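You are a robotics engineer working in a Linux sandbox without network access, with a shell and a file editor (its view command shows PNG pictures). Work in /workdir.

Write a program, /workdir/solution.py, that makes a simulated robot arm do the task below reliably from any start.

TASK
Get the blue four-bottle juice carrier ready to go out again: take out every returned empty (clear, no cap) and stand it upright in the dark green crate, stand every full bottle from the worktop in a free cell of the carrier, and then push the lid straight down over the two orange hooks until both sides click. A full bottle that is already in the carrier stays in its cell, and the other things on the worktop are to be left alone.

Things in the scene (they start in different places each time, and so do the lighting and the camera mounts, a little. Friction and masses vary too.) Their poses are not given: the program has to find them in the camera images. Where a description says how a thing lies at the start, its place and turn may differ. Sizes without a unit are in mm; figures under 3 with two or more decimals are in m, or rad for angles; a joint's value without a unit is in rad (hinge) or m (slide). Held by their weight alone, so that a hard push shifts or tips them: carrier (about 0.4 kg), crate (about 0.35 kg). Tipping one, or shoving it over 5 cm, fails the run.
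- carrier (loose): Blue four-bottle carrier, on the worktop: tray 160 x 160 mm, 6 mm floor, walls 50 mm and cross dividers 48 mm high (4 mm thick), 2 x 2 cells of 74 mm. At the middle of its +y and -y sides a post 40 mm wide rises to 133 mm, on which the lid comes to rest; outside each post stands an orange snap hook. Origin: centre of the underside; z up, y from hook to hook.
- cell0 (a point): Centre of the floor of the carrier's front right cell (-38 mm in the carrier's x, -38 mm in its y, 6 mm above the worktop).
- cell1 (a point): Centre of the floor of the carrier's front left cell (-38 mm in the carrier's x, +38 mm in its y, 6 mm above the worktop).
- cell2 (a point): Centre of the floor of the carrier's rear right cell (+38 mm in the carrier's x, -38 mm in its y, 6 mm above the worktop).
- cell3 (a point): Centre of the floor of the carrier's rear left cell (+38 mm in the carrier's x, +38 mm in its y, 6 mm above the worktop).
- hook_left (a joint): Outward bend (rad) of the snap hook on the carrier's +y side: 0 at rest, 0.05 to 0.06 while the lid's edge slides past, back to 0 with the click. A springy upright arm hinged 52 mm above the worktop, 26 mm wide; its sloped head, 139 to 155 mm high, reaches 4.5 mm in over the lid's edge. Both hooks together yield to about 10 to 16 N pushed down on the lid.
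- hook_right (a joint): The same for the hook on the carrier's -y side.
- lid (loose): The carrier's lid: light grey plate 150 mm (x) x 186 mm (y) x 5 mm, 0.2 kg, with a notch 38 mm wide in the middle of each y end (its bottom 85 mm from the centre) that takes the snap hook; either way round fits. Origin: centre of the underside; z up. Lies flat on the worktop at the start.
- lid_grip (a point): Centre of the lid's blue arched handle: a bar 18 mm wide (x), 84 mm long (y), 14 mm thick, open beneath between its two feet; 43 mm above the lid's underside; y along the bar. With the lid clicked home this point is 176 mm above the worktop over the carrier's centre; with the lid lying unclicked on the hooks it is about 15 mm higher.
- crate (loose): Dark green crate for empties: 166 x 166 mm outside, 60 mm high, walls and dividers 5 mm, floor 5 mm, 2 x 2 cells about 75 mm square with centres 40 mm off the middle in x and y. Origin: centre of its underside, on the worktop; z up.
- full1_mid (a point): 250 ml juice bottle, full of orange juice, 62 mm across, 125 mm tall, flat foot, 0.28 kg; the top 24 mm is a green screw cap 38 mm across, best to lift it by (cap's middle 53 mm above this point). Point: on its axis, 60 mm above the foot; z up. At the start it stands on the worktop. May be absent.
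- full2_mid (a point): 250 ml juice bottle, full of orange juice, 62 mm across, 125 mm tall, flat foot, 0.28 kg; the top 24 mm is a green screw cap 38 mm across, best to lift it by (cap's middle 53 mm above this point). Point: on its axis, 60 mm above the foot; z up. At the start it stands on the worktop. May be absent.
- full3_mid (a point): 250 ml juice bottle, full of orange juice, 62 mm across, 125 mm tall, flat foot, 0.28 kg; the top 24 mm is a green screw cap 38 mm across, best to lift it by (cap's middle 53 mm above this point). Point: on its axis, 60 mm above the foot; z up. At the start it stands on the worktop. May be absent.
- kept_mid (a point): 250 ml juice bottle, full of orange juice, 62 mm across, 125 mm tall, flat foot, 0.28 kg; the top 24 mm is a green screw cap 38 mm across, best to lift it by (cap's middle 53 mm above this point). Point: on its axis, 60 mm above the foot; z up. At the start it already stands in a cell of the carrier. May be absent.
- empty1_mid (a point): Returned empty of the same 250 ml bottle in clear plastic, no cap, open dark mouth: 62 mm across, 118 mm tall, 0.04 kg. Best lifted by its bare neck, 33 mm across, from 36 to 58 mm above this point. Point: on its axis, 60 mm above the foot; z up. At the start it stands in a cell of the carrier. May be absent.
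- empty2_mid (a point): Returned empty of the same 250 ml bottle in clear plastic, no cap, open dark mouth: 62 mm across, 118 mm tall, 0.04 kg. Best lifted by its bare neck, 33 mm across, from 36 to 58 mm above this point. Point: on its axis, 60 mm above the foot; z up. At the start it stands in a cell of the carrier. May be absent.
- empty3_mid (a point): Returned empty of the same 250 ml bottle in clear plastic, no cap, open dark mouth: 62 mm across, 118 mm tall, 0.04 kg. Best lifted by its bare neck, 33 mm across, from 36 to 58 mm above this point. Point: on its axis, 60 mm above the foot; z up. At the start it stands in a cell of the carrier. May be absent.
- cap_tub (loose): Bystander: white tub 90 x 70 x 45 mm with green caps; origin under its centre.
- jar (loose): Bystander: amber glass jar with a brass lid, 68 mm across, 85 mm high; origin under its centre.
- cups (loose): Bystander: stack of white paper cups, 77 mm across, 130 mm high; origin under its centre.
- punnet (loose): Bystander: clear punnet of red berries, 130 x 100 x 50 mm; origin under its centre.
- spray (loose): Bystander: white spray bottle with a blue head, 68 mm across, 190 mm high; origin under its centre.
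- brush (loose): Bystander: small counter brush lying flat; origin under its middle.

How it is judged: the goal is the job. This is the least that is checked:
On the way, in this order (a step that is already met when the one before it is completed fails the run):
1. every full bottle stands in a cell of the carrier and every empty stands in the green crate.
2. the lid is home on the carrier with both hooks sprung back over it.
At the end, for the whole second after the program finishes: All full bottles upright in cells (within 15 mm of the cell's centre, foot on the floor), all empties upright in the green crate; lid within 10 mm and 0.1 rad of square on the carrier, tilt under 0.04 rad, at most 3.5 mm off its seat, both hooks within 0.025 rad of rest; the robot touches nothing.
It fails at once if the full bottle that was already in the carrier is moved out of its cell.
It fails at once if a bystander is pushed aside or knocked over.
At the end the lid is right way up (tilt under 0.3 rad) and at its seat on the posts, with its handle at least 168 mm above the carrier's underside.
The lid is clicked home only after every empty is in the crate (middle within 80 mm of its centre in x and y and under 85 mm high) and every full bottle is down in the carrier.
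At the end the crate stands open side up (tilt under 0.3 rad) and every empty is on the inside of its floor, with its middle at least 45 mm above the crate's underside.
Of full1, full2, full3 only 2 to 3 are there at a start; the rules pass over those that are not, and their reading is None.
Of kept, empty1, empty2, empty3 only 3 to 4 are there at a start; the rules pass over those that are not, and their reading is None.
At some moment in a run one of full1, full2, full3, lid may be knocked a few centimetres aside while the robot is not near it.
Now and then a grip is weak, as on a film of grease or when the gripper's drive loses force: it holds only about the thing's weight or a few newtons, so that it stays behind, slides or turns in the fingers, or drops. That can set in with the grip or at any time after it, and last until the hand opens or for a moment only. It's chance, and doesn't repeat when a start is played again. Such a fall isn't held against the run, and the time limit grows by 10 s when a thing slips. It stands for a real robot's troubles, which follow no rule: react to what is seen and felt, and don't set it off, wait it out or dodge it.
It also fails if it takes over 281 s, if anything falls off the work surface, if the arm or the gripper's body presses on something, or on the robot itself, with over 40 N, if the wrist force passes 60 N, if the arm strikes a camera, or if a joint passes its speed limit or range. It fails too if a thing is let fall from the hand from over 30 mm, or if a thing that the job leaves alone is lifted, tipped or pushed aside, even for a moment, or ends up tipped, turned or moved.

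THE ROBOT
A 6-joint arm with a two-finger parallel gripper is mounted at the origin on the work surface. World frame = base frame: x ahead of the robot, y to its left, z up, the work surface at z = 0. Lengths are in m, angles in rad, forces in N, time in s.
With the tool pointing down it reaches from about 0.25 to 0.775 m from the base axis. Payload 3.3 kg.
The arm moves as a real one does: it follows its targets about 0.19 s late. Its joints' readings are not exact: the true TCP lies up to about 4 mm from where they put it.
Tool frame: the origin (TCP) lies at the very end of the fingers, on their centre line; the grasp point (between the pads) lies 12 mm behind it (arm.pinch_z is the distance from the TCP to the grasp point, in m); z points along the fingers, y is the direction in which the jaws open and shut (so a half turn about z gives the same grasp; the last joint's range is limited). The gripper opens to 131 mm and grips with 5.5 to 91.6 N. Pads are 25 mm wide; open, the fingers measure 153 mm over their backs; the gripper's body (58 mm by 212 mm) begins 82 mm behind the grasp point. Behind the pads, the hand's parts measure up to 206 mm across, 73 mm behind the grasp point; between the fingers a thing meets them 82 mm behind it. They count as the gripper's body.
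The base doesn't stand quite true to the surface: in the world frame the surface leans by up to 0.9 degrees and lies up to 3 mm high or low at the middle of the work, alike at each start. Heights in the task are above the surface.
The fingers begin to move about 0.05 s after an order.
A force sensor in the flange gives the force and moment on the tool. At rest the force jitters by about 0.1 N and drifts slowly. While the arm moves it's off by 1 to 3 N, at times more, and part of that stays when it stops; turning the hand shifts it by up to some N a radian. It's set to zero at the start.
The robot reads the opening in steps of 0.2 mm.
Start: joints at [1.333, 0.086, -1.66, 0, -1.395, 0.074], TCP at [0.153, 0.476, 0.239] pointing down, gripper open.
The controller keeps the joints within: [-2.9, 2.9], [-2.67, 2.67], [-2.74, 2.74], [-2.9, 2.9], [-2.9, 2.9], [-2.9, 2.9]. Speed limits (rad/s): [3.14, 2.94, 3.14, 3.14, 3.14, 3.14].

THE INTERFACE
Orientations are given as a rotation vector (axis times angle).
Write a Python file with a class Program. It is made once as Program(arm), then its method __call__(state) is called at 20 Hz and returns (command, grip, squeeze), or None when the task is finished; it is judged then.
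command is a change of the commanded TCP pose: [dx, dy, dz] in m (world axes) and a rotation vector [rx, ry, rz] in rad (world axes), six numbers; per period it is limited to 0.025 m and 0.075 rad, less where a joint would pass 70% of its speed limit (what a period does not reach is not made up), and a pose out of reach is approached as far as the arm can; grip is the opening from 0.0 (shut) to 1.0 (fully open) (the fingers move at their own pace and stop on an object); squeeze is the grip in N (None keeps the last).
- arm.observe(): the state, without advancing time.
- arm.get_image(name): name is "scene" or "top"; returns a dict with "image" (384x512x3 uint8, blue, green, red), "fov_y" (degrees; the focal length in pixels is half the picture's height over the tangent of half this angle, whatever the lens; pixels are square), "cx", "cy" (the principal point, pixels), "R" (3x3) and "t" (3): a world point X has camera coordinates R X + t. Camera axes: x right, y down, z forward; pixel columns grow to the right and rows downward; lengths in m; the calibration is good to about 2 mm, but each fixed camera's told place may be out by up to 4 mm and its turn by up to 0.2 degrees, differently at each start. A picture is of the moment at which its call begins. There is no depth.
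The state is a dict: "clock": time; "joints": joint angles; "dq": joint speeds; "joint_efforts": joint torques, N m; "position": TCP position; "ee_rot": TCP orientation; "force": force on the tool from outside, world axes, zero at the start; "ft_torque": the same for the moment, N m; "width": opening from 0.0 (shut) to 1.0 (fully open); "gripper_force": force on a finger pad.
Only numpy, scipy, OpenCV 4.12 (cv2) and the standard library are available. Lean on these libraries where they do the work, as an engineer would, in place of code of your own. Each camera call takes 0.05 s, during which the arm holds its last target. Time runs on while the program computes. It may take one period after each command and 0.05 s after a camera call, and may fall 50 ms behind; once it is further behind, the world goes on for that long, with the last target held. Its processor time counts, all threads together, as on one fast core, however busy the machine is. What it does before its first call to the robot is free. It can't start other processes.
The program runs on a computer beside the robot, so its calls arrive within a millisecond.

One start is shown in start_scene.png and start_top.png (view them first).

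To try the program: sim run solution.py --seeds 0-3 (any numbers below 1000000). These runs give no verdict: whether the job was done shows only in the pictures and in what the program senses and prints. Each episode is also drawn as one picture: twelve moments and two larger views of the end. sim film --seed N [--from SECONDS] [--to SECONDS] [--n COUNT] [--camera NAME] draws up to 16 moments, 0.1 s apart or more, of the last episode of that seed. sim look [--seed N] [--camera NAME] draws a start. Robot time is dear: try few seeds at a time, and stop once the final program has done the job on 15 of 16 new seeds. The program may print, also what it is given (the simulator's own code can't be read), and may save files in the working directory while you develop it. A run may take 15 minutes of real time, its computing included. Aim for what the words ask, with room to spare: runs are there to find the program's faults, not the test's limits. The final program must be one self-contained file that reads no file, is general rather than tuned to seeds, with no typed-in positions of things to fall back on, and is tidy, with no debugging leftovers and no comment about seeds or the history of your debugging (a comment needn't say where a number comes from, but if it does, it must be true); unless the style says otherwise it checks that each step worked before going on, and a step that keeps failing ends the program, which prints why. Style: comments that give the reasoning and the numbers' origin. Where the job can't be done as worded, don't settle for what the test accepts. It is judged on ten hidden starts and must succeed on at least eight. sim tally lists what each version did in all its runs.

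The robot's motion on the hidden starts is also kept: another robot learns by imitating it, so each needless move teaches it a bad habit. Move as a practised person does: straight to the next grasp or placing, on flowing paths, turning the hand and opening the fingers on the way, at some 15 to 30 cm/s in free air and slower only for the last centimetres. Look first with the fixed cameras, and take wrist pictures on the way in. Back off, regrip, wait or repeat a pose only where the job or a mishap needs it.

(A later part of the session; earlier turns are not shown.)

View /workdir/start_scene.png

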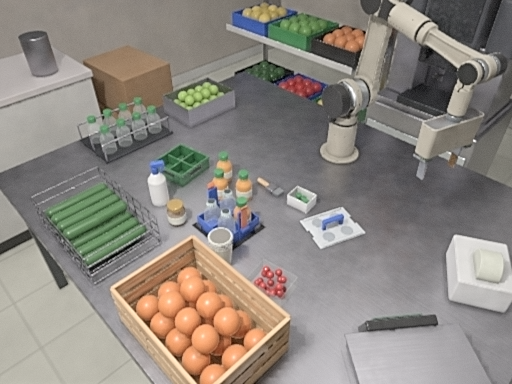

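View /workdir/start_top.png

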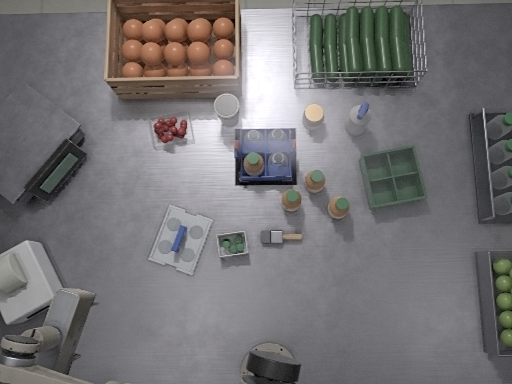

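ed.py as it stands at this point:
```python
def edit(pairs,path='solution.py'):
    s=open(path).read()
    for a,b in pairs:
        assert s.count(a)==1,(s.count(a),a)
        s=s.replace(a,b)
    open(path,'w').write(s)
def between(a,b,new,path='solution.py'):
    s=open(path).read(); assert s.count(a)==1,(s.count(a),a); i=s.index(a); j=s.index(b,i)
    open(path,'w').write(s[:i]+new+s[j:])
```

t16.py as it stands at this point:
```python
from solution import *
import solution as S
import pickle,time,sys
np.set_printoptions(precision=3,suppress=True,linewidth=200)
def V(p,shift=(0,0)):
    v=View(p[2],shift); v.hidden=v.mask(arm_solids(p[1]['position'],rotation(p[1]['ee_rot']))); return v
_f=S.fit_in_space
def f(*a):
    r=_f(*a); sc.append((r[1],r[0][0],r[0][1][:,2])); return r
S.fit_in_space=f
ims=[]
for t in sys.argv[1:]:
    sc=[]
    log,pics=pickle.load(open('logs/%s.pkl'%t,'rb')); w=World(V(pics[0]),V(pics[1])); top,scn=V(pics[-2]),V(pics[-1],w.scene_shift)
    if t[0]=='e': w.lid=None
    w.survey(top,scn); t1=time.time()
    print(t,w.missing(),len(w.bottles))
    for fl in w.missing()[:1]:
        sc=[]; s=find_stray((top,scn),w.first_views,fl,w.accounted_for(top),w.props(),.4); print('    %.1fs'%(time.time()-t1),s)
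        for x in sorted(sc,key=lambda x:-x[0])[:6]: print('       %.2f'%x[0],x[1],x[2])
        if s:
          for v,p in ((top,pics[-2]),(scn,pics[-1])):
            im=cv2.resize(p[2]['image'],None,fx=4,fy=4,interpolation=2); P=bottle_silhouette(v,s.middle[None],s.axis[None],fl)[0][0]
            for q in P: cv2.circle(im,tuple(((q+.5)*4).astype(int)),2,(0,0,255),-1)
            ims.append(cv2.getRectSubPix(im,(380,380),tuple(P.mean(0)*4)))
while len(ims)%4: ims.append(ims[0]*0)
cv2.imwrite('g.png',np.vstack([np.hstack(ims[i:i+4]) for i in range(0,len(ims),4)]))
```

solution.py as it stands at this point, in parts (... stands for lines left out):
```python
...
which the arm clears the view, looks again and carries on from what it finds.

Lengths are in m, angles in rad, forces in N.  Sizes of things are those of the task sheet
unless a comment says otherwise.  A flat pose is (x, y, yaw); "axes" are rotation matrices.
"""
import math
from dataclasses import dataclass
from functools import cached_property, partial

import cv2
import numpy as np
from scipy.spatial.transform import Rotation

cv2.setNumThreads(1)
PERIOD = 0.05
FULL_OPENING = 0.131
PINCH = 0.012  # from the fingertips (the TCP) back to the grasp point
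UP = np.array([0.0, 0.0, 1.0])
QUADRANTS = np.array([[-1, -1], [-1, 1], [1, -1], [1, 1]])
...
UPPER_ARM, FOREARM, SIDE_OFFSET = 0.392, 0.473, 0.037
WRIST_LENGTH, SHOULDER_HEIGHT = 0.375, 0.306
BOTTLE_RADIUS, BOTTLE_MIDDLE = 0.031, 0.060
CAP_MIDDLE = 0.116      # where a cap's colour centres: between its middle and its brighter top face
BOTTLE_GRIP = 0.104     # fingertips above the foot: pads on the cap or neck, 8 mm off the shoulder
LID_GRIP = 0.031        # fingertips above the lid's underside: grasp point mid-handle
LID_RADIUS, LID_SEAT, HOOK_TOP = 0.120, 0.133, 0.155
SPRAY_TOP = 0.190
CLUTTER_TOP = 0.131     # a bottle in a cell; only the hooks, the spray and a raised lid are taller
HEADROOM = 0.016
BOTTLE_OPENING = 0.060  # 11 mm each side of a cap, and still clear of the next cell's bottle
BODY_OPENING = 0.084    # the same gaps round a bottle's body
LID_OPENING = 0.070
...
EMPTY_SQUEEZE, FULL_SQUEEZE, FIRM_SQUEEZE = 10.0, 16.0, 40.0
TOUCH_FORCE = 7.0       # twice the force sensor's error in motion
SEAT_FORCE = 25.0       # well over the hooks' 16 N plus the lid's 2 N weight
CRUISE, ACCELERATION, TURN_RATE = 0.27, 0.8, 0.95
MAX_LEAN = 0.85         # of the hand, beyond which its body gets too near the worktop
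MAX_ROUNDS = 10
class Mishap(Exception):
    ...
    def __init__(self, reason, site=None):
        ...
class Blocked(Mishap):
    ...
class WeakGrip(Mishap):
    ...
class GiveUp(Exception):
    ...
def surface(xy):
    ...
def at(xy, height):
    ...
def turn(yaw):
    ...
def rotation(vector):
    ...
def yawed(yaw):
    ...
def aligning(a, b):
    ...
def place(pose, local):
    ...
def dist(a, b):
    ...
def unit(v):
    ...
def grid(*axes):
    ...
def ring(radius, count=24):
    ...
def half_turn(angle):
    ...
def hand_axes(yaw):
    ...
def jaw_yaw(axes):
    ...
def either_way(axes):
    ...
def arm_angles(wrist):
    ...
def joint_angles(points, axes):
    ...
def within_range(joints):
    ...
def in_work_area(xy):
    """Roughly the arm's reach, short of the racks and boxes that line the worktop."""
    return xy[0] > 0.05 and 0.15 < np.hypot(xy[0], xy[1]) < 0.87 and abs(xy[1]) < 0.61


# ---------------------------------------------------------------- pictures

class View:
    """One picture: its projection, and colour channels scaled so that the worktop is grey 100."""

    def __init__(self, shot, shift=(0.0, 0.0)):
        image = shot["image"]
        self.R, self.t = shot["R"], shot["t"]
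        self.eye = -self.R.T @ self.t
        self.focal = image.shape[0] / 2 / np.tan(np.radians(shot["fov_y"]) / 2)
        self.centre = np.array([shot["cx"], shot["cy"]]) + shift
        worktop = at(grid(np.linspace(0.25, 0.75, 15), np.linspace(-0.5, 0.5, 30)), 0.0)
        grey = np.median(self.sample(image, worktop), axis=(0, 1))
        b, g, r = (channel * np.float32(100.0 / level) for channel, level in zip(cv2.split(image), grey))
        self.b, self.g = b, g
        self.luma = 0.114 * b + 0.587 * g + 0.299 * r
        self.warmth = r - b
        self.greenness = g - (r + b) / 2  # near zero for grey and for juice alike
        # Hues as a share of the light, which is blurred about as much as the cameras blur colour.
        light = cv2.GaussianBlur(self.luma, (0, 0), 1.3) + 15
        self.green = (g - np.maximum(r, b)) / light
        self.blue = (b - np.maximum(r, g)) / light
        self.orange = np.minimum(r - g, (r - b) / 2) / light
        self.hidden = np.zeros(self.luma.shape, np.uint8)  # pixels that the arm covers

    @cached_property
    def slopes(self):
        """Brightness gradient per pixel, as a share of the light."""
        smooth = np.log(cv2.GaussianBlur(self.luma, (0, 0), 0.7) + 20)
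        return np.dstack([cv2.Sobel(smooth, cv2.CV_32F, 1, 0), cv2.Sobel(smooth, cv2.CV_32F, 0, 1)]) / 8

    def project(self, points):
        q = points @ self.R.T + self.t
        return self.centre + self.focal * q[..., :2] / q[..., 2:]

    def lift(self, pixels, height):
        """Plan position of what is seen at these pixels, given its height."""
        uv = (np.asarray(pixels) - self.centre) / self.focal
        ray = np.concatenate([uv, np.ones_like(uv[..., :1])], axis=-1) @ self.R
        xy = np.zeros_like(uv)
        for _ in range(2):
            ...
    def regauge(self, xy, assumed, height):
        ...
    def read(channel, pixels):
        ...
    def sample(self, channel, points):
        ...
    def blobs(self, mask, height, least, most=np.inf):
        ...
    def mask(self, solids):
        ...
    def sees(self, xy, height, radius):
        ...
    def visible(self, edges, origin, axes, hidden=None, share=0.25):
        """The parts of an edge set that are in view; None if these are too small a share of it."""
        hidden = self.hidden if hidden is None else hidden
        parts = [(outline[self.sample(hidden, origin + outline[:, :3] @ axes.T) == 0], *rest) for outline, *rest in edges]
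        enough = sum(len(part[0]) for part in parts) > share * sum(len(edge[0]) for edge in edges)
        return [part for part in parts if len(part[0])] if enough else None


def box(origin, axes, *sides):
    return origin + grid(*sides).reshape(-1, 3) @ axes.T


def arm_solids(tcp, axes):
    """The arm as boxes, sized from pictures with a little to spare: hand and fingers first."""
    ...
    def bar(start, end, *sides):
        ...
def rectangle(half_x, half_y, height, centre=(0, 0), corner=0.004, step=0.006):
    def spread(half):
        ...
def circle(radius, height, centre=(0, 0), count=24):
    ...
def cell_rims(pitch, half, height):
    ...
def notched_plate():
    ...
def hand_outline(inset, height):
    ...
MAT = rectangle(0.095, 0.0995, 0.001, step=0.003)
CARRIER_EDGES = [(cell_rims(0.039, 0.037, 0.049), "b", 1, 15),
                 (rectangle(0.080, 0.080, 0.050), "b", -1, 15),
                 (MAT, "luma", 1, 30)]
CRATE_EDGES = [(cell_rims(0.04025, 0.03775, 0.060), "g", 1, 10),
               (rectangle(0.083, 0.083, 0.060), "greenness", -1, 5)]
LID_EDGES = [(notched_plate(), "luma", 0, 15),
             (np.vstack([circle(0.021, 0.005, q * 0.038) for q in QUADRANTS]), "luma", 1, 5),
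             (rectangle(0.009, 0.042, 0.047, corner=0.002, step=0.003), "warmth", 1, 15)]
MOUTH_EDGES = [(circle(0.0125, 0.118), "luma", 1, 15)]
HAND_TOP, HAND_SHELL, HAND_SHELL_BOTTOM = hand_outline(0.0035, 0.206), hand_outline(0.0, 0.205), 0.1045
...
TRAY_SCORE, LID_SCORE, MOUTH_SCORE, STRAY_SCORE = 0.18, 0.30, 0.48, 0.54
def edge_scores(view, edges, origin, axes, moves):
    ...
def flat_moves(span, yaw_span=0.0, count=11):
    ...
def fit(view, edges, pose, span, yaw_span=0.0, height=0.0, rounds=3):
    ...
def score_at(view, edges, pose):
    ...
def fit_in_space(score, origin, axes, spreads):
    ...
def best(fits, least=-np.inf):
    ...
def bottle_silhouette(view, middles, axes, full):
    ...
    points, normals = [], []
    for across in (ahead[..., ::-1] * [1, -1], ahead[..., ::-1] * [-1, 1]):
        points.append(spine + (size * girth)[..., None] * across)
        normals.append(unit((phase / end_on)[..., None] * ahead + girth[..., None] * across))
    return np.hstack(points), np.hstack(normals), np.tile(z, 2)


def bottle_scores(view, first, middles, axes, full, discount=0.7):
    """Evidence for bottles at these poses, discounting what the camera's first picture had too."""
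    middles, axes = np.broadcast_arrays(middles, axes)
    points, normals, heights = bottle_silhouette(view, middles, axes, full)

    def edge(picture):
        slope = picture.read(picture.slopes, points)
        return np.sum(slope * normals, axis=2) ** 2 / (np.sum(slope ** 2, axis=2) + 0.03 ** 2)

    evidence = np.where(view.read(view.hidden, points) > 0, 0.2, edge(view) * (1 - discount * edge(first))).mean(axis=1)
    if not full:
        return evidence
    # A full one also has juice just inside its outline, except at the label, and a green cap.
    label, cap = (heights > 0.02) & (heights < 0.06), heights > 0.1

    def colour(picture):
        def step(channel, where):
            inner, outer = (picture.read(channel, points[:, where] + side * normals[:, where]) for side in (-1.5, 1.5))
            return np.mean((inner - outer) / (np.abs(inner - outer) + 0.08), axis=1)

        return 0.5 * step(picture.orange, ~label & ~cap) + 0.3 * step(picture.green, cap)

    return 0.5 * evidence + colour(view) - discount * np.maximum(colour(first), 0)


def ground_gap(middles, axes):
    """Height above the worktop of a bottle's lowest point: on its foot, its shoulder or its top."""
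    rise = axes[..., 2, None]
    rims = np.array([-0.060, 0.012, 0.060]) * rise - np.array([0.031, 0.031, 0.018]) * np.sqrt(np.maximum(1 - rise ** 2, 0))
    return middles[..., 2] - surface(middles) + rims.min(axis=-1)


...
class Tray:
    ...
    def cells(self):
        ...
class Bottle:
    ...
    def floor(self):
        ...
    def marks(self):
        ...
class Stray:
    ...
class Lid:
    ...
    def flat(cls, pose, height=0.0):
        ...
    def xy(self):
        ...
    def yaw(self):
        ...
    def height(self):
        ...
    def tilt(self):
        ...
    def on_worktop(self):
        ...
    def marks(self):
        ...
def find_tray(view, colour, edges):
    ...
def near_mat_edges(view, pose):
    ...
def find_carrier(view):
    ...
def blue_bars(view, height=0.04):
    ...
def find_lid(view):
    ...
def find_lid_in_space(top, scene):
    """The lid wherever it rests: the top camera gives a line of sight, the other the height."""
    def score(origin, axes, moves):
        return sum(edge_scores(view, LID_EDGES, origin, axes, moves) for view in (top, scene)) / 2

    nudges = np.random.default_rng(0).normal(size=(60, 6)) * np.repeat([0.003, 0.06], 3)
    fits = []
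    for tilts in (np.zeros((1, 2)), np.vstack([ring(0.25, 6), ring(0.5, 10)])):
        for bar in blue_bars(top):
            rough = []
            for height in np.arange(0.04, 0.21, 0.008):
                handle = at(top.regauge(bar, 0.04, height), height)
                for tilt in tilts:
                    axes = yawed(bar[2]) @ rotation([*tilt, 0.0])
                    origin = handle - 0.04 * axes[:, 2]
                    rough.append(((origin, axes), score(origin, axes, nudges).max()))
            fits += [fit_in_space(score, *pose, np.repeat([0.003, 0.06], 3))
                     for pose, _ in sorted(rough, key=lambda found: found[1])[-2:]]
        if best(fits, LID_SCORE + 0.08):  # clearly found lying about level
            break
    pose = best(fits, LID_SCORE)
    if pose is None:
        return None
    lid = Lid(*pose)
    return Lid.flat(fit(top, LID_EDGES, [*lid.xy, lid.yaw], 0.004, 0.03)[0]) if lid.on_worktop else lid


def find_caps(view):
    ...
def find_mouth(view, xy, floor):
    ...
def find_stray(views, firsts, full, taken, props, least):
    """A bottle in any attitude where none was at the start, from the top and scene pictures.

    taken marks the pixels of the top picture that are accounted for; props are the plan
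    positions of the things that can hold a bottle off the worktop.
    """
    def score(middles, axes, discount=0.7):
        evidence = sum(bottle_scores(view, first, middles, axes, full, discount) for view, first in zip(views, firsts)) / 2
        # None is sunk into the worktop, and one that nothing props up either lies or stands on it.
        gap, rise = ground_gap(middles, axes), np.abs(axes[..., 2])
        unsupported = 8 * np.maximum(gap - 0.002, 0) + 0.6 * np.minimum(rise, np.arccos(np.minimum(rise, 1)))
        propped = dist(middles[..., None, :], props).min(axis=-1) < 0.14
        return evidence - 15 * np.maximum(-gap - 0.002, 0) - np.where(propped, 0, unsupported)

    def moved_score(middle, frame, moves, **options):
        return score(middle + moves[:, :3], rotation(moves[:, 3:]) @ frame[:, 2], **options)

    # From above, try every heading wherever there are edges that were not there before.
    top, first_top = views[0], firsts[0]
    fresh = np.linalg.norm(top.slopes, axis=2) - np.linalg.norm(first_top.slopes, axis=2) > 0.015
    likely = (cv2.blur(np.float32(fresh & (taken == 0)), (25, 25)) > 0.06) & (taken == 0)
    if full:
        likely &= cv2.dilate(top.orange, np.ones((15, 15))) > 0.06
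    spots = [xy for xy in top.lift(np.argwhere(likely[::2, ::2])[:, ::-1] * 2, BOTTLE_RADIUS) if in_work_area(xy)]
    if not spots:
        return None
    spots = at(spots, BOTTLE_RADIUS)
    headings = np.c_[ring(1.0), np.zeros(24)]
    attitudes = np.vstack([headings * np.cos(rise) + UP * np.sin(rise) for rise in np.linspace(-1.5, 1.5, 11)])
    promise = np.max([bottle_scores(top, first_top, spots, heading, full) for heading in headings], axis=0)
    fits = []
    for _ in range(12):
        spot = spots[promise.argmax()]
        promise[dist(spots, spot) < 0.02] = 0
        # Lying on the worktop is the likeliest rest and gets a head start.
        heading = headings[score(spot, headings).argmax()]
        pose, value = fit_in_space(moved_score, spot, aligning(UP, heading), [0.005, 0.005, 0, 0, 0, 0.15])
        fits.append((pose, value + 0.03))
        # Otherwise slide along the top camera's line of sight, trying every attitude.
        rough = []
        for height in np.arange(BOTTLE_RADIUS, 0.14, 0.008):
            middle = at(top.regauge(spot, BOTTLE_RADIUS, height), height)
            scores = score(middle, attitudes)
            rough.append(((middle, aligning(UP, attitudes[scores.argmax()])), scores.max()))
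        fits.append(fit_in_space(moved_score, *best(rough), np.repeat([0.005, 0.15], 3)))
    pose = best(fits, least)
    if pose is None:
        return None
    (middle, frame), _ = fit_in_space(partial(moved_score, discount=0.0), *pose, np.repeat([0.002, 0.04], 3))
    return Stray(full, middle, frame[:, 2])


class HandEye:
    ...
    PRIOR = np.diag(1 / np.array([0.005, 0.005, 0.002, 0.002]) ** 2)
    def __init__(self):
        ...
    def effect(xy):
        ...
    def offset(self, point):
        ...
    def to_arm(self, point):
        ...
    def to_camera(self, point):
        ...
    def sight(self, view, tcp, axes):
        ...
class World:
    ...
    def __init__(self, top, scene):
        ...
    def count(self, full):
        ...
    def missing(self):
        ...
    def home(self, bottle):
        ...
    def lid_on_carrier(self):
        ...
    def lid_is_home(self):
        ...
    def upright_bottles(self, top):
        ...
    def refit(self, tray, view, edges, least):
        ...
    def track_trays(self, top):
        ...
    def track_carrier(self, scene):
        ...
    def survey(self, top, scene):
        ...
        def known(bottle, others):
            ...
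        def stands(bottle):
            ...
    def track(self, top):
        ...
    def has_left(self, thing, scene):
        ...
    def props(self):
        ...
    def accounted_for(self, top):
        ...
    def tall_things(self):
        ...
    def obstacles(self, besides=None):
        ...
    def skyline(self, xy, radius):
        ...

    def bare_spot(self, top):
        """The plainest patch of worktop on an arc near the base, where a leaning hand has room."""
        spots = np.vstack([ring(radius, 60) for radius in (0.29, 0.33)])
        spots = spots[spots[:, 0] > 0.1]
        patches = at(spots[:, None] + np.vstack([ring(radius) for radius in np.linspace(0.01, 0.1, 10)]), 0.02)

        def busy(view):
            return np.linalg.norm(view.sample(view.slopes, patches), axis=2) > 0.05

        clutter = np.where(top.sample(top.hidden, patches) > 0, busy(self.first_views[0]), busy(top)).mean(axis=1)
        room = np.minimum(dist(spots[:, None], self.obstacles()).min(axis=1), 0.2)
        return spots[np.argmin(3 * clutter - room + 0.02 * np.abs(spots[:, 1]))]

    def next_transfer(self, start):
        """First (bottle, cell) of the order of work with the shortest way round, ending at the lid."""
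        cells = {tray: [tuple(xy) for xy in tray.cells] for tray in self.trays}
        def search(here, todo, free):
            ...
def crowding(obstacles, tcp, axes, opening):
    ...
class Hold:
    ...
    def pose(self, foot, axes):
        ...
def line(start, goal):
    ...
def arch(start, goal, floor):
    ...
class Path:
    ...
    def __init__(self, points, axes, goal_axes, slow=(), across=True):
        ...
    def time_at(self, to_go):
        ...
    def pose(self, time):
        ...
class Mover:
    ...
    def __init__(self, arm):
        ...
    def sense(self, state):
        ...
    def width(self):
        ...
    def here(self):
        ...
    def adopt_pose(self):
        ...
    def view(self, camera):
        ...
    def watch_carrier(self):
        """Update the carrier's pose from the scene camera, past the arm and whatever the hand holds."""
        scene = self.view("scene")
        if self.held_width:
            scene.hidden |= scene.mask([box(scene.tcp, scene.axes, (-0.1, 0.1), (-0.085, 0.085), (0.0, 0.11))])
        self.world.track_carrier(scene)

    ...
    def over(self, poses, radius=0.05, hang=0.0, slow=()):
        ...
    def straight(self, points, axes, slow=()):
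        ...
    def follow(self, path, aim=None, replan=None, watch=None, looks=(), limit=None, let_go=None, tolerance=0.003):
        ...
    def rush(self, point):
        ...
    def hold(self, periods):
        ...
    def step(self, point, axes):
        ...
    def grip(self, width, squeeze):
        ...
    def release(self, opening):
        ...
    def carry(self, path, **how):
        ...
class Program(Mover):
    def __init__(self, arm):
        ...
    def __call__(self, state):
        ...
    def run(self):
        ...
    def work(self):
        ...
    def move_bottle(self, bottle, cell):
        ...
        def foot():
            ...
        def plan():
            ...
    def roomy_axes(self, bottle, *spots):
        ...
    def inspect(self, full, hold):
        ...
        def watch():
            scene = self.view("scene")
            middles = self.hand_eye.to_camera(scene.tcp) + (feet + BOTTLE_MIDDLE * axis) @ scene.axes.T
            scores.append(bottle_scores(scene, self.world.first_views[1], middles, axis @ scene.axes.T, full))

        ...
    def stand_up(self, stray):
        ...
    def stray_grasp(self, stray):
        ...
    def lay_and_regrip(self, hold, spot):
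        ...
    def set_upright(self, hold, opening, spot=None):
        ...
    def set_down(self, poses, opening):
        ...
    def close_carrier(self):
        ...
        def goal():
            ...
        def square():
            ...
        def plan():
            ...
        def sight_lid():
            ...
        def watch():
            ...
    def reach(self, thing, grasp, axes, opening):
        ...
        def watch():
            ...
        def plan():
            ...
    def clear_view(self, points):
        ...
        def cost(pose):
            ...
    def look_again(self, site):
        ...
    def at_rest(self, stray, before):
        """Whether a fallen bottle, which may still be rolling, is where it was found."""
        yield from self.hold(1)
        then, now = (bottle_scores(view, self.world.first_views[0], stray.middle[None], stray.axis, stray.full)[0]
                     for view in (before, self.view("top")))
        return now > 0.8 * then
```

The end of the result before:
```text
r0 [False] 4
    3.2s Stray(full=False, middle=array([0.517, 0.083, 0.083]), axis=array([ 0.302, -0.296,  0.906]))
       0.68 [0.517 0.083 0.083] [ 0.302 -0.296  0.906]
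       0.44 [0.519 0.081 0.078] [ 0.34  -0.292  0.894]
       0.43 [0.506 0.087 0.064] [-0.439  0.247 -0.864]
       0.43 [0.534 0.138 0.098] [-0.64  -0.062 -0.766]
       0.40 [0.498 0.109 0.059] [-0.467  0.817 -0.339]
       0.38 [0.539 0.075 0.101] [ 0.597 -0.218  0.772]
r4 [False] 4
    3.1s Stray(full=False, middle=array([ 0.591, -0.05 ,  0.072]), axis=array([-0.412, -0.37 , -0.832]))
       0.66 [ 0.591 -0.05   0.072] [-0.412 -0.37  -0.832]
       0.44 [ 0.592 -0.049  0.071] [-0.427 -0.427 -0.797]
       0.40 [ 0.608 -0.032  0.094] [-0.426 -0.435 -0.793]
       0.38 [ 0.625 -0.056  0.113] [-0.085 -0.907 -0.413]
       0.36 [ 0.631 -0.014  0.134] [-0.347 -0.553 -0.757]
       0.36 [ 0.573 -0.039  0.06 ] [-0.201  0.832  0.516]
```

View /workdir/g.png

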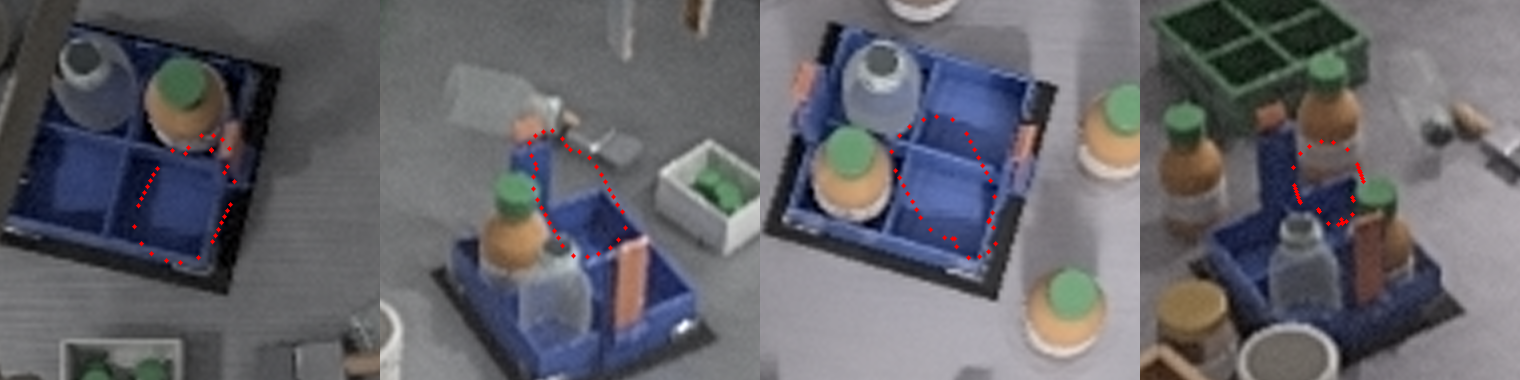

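```bash
cd /workdir && cat > t22.py <<'E'
from solution import *
import pickle,sys
rows=[]
for t in sys.argv[1:]:
    log,pics=pickle.load(open('logs/%s.pkl'%t,'rb')); r=[]
    for a,b in ((0,-2),(1,-1)):
        A,B=(pics[i][2]['image'].astype(np.float32) for i in (a,b))
        D=np.log(cv2.GaussianBlur(B,(0,0),.8)+10)-np.log(cv2.GaussianBlur(A,(0,0),.8)+10)
        r.append(cv2.resize(np.clip(128+D*600,0,255).astype(np.uint8)[90:340,60:460],None,fx=2,fy=2,interpolation=1))
    rows.append(np.hstack(r))
cv2.imwrite('g.png',np.vstack(rows))
E
python t22.py r0 r4 e15
```

View /workdir/g.png

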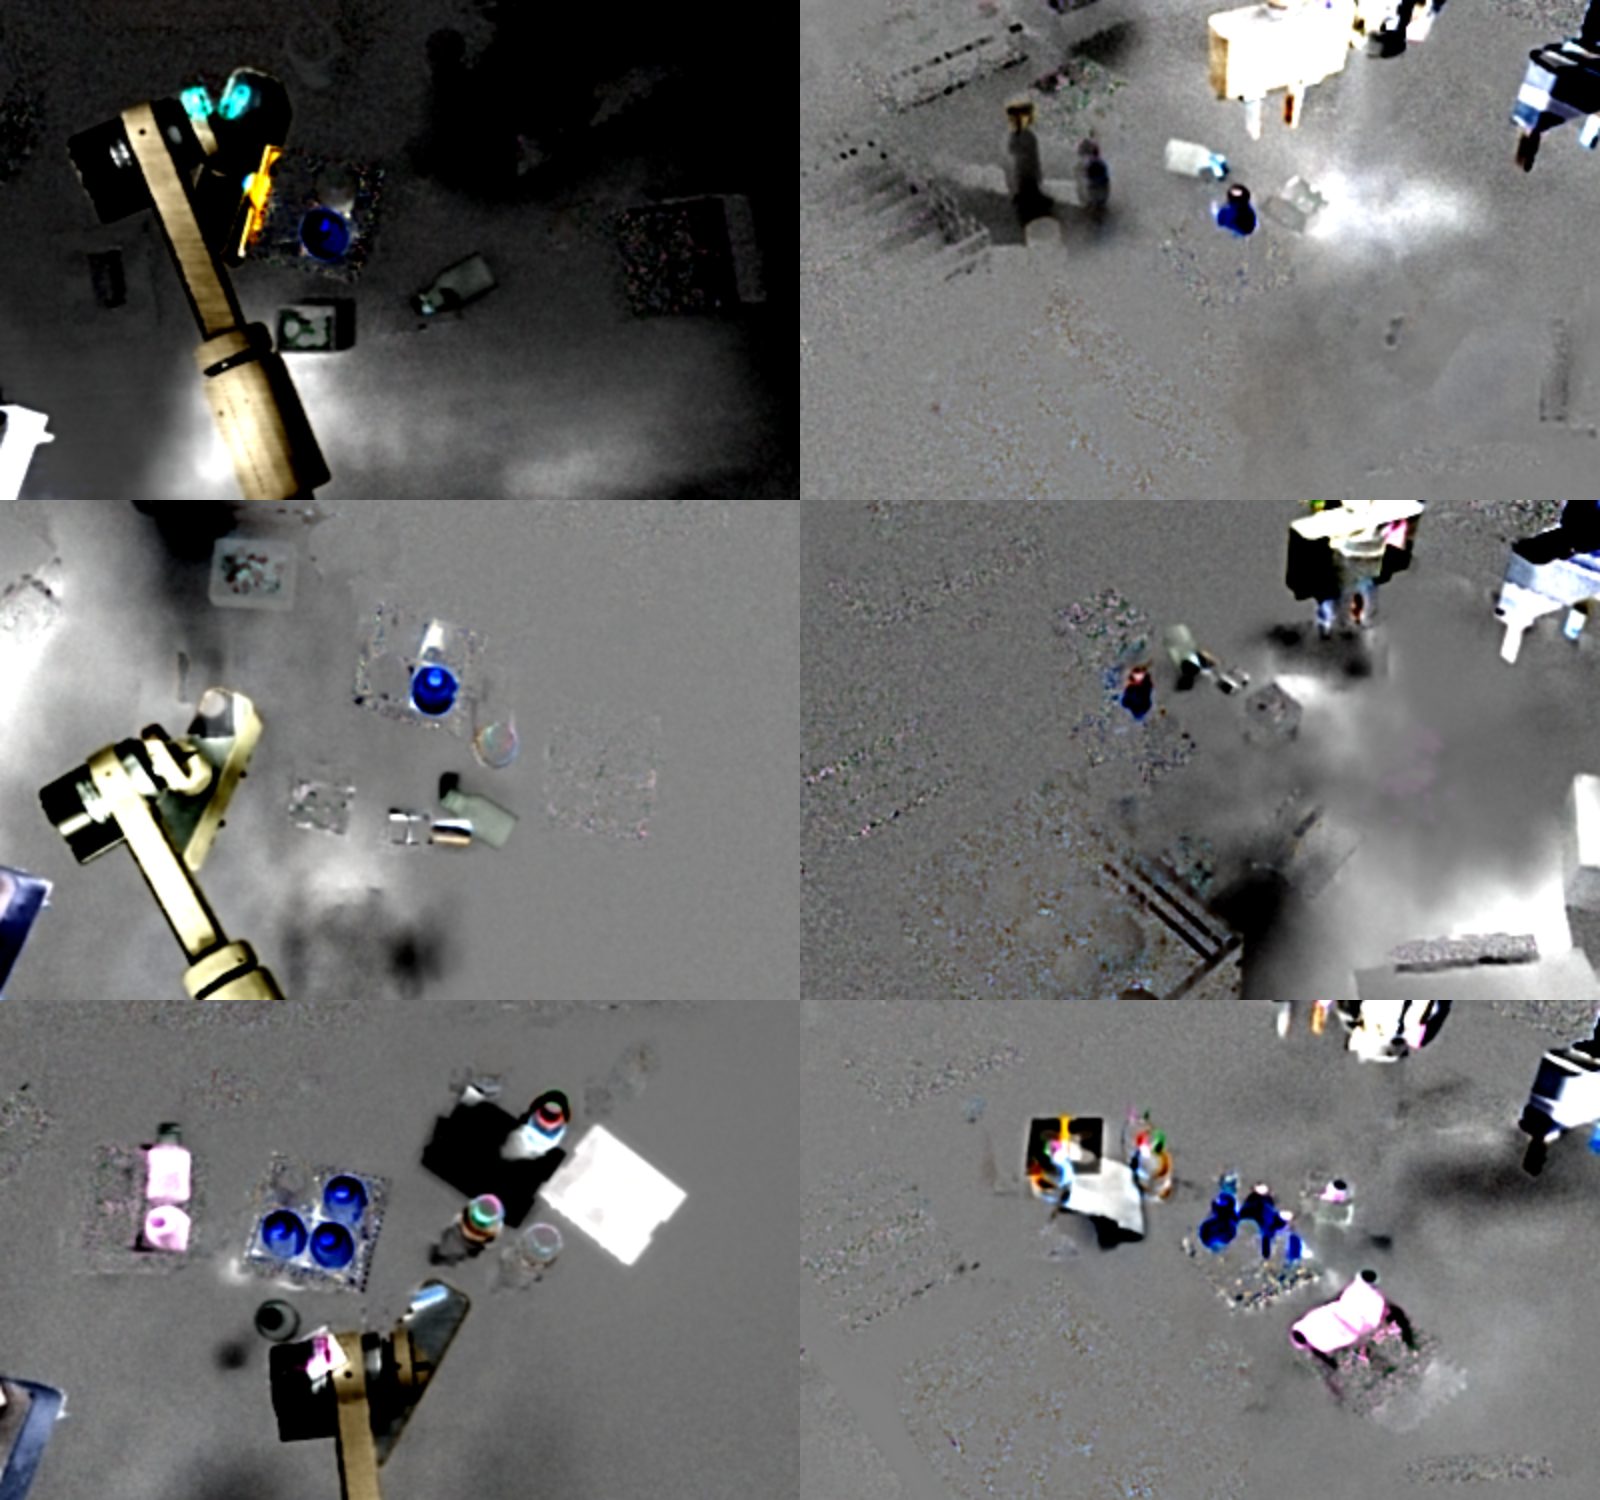

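```bash
cd /workdir && python - <<'E'
from ed import *
between('def bottle_scores(','def ground_gap','''class Change:
    """What a picture shows that the same camera's first picture did not.

    Even a clear bottle stands out in the ratio of the two, where all that has stayed cancels.
    """

    def __init__(self, view, first):
        self.view = view
        floor = 0.01 ** 2  # about twice the noise in the slope
        field = edge_field(view.tones - first.tones)
        before, now = (edge_field(picture.tones)[..., 2] + 4 * floor for picture in (first, view))
        fresh = np.minimum(now / before, 1) * ((view.hidden | first.hidden) == 0)  # not the ghost of what has gone
        self.edges = field[..., :2] * (fresh / (field[..., 2] + floor))[..., None]
        self.orange, self.green = (np.maximum(a - np.maximum(b, 0), 0)
                                   for a, b in ((view.orange, first.orange), (view.green, first.green)))

    def bottle_scores(self, middles, axes, full):
        """Evidence, from 0 to 1, for bottles at these poses."""
        points, normals, heights = bottle_silhouette(self.view, *np.broadcast_arrays(middles, axes), full)
        x, y = normals[..., 0], normals[..., 1]
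        field = View.read(self.edges, points)
        evidence = np.mean(field[..., 0] * (x * x - y * y) + field[..., 1] * 2 * x * y, axis=1)
        if not full:
            return evidence

        def step(channel, where):
            inner, outer = (View.read(channel, points[:, where] + side * normals[:, where]) for side in (-1.5, 1.5))
            return np.mean((inner - outer) / (np.abs(inner - outer) + 0.06), axis=1)

        # A full one also has juice just inside its outline, except at the label, and a green cap.
        label, cap = (heights > 0.02) & (heights < 0.06), heights > 0.1
        return 0.6 * evidence + 0.3 * step(self.orange, ~label & ~cap) + 0.2 * step(self.green, cap)


''')
between('    @cached_property\n    def slopes','    def project(','''    @cached_property
    def tones(self):
        """Logarithms of the colours, offset so that the noise in the shadows stays small."""
        return np.log(cv2.GaussianBlur(np.float32(self.image), (0, 0), 0.8) + 30)

    @cached_property
    def busy(self):
        """Pixels with an edge stronger than the worktop's grain and soft shadows have."""
        return np.float32(edge_field(self.tones)[..., 2] > 0.04 ** 2)

''')
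edit([('''        image = shot["image"]
''','''        self.image = image = shot["image"]
'''),
('''def box(origin''','''def edge_field(tones):
    """Per pixel, the slope's square as a vector at twice its angle, so that sign is lost, and its size."""
    x, y = (cv2.Sobel(tones, cv2.CV_32F, *order) / 8 for order in ((1, 0), (0, 1)))
    return np.dstack([part.mean(axis=2) for part in (x * x - y * y, 2 * x * y, x * x + y * y)])


def box(origin'''),
('''        def busy(view):
            return np.linalg.norm(view.sample(view.slopes, patches), axis=2) > 0.05

        clutter = np.where(top.sample(top.hidden, patches) > 0, busy(self.first_views[0]), busy(top)).mean(axis=1)
''','''        clutter = top.sample(np.where(top.hidden > 0, self.first_views[0].busy, top.busy), patches).mean(axis=1)
'''),
('''scores.append(bottle_scores(scene, self.world.first_views[1], middles, axis @ scene.axes.T, full))''',
'''scores.append(Change(scene, self.world.first_views[1]).bottle_scores(middles, axis @ scene.axes.T, full))'''),
('''        then, now = (bottle_scores(view, self.world.first_views[0], stray.middle[None], stray.axis, stray.full)[0]
''','''        then, now = (Change(view, self.world.first_views[0]).bottle_scores(stray.middle[None], stray.axis, stray.full)[0]
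'''),
('''    def score(middles, axes, discount=0.7):
        evidence = sum(bottle_scores(view, first, middles, axes, full, discount) for view, first in zip(views, firsts)) / 2
''','''    top, (above, aside) = views[0], map(Change, views, firsts)

    def score(middles, axes):
        evidence = (above.bottle_scores(middles, axes, full) + aside.bottle_scores(middles, axes, full)) / 2
'''),
('''moves, **options):
        return score(middle + moves[:, :3], rotation(moves[:, 3:]) @ frame[:, 2], **options)''','''moves):
        return score(middle + moves[:, :3], rotation(moves[:, 3:]) @ frame[:, 2])'''),
('''    top, first_top = views[0], firsts[0]
    fresh = np.linalg.norm(top.slopes, axis=2) - np.linalg.norm(first_top.slopes, axis=2) > 0.015
    likely = (cv2.blur(np.float32(fresh & (taken == 0)), (25, 25)) > 0.06) & (taken == 0)
    if full:
        likely &= cv2.dilate(top.orange, np.ones((15, 15))) > 0.06
''','''    likely = (cv2.blur(np.linalg.norm(above.edges, axis=2) * (taken == 0), (25, 25)) > 0.1) & (taken == 0)
    if full:
        likely &= cv2.dilate(above.orange, np.ones((15, 15))) > 0.06
'''),
('bottle_scores(top, first_top, spots, heading, full)','above.bottle_scores(spots, heading, full)'),
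('''    if pose is None:
        return None
    (middle, frame), _ = fit_in_space(partial(moved_score, discount=0.0), *pose, np.repeat([0.002, 0.04], 3))
    return Stray(full, middle, frame[:, 2])''','''    return None if pose is None else Stray(full, pose[0], pose[1][:, 2])'''),
('import cached_property, partial','import cached_property'),
('''        scene.hidden |= scene.mask([box(scene.tcp''','''        scene.hidden |= scene.mask([box(scene.tcp'''),
])
E
sed -i 's/w.props(),.4)/w.props(),.1)/;s/\[:6\]: print/[:5]: print/' t16.py; python t16.py r0 r4 d1 d6 d7 d12 e7 e9 e14 e15
```

View /workdir/g.png

```text
r0 [False] 4
    3.9s Stray(full=False, middle=array([ 0.431, -0.091,  0.03 ]), axis=array([-0.484,  0.875, -0.   ]))
       0.57 [ 0.431 -0.092  0.029] [-0.487  0.873  0.002]
       0.56 [ 0.431 -0.091  0.03 ] [-0.484  0.875 -0.   ]
       0.40 [ 0.45  -0.126  0.028] [ 0.492 -0.87  -0.001]
       0.39 [ 0.456 -0.123  0.03 ] [ 0.428 -0.904  0.   ]
       0.35 [ 0.522 -0.44   0.066] [-0.117  0.837  0.534]
r4 [False] 4
    2.6s Stray(full=False, middle=array([ 0.395, -0.122,  0.03 ]), axis=array([0.439, 0.899, 0.   ]))
       0.44 [ 0.395 -0.122  0.029] [ 0.435  0.901 -0.001]
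       0.43 [ 0.395 -0.122  0.03 ] [0.439 0.899 0.   ]
       0.43 [ 0.594 -0.048  0.068] [ 0.215 -0.292 -0.932]
       0.43 [ 0.619 -0.022  0.095] [0.561 0.549 0.619]
       0.32 [ 0.629 -0.043  0.123] [ 0.668 -0.007  0.744]
d1 [True] 6
    2.6s Stray(full=True, middle=array([ 0.44 , -0.035,  0.031]), axis=array([0.87 , 0.492, 0.   ]))
       0.56 [ 0.44  -0.035  0.033] [0.869 0.494 0.007]
       0.54 [ 0.44  -0.035  0.031] [0.87  0.492 0.   ]
       0.36 [ 0.48  -0.     0.065] [0.579 0.563 0.589]
       0.34 [ 0.488 -0.02   0.046] [0.871 0.369 0.324]
       0.29 [ 0.449 -0.039  0.032] [-0.92  -0.392  0.001]
d6 [True] 5
    2.6s Stray(full=True, middle=array([ 0.728, -0.252,  0.03 ]), axis=array([0.955, 0.295, 0.   ]))
       0.64 [ 0.729 -0.25   0.032] [0.954 0.3   0.001]
       0.64 [ 0.729 -0.249  0.034] [0.945 0.328 0.001]
       0.64 [ 0.729 -0.251  0.032] [0.958 0.285 0.002]
       0.63 [ 0.728 -0.252  0.03 ] [0.955 0.295 0.   ]
       0.63 [ 0.728 -0.252  0.03 ] [0.956 0.293 0.   ]
d7 [True] 5
    2.4s Stray(full=True, middle=array([0.468, 0.12 , 0.062]), axis=array([ 0.161,  0.172, -0.972]))
       0.49 [0.468 0.12  0.062] [ 0.161  0.172 -0.972]
       0.41 [0.453 0.14  0.076] [-0.091  0.608 -0.789]
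       0.38 [0.448 0.141 0.082] [-0.27   0.612 -0.743]
       0.36 [0.447 0.097 0.104] [0.59  0.519 0.618]
       0.32 [0.461 0.145 0.09 ] [ 0.101  0.776 -0.622]
d12 [True] 6
    2.5s Stray(full=True, middle=array([ 0.497, -0.086,  0.03 ]), axis=array([-0.989,  0.149,  0.   ]))
       0.57 [ 0.497 -0.086  0.032] [-0.989  0.147 -0.   ]
       0.57 [ 0.497 -0.085  0.032] [-0.989  0.146  0.   ]
       0.57 [ 0.497 -0.086  0.03 ] [-0.989  0.149  0.   ]
       0.57 [ 0.497 -0.086  0.03 ] [-0.989  0.149  0.   ]
       0.33 [ 0.533 -0.092  0.032] [ 0.972 -0.234  0.   ]
e7 [False] 3
    2.9s Stray(full=False, middle=array([ 0.379, -0.261,  0.029]), axis=array([0.999, 0.043, 0.   ]))
       0.50 [ 0.379 -0.261  0.029] [ 0.999  0.046 -0.002]
       0.50 [ 0.379 -0.261  0.029] [0.999 0.043 0.   ]
       0.43 [ 0.428 -0.307  0.077] [-0.105  0.799 -0.592]
       0.43 [0.424 0.098 0.087] [-0.242 -0.759 -0.604]
       0.42 [ 0.434 -0.335  0.06 ] [ 0.188 -0.93  -0.316]
e9 [False] 4
    4.1s Stray(full=False, middle=array([0.481, 0.377, 0.079]), axis=array([-0.983, -0.185,  0.008]))
       0.77 [0.481 0.377 0.079] [-0.983 -0.185  0.008]
       0.74 [0.48  0.377 0.079] [-0.981 -0.182 -0.072]
       0.74 [0.256 0.356 0.034] [ 0.999 -0.051  0.008]
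       0.73 [0.255 0.356 0.032] [ 0.998 -0.056  0.   ]
       0.54 [0.213 0.358 0.035] [-0.998  0.055 -0.004]
e14 [False] 6
    3.8s Stray(full=False, middle=array([0.154, 0.353, 0.032]), axis=array([0.999, 0.042, 0.   ]))
       0.74 [0.154 0.353 0.032] [0.999 0.042 0.   ]
       0.74 [0.154 0.353 0.032] [0.999 0.04  0.   ]
       0.73 [0.154 0.353 0.034] [0.999 0.032 0.003]
       0.59 [0.439 0.501 0.091] [ 0.197 -0.047  0.979]
       0.58 [0.146 0.353 0.031] [ 1.     0.007 -0.001]
e15 [False] 5
    3.4s Stray(full=False, middle=array([0.606, 0.38 , 0.083]), axis=array([ 0.907, -0.085,  0.412]))
       0.54 [0.606 0.38  0.083] [ 0.907 -0.085  0.412]
       0.41 [0.563 0.386 0.062] [-0.876  0.156 -0.457]
       0.37 [0.618 0.393 0.033] [ 1.    -0.023  0.   ]
       0.34 [0.467 0.111 0.122] [-0.189 -0.275  0.943]
       0.33 [0.57  0.393 0.033] [-0.999  0.042  0.   ]
```

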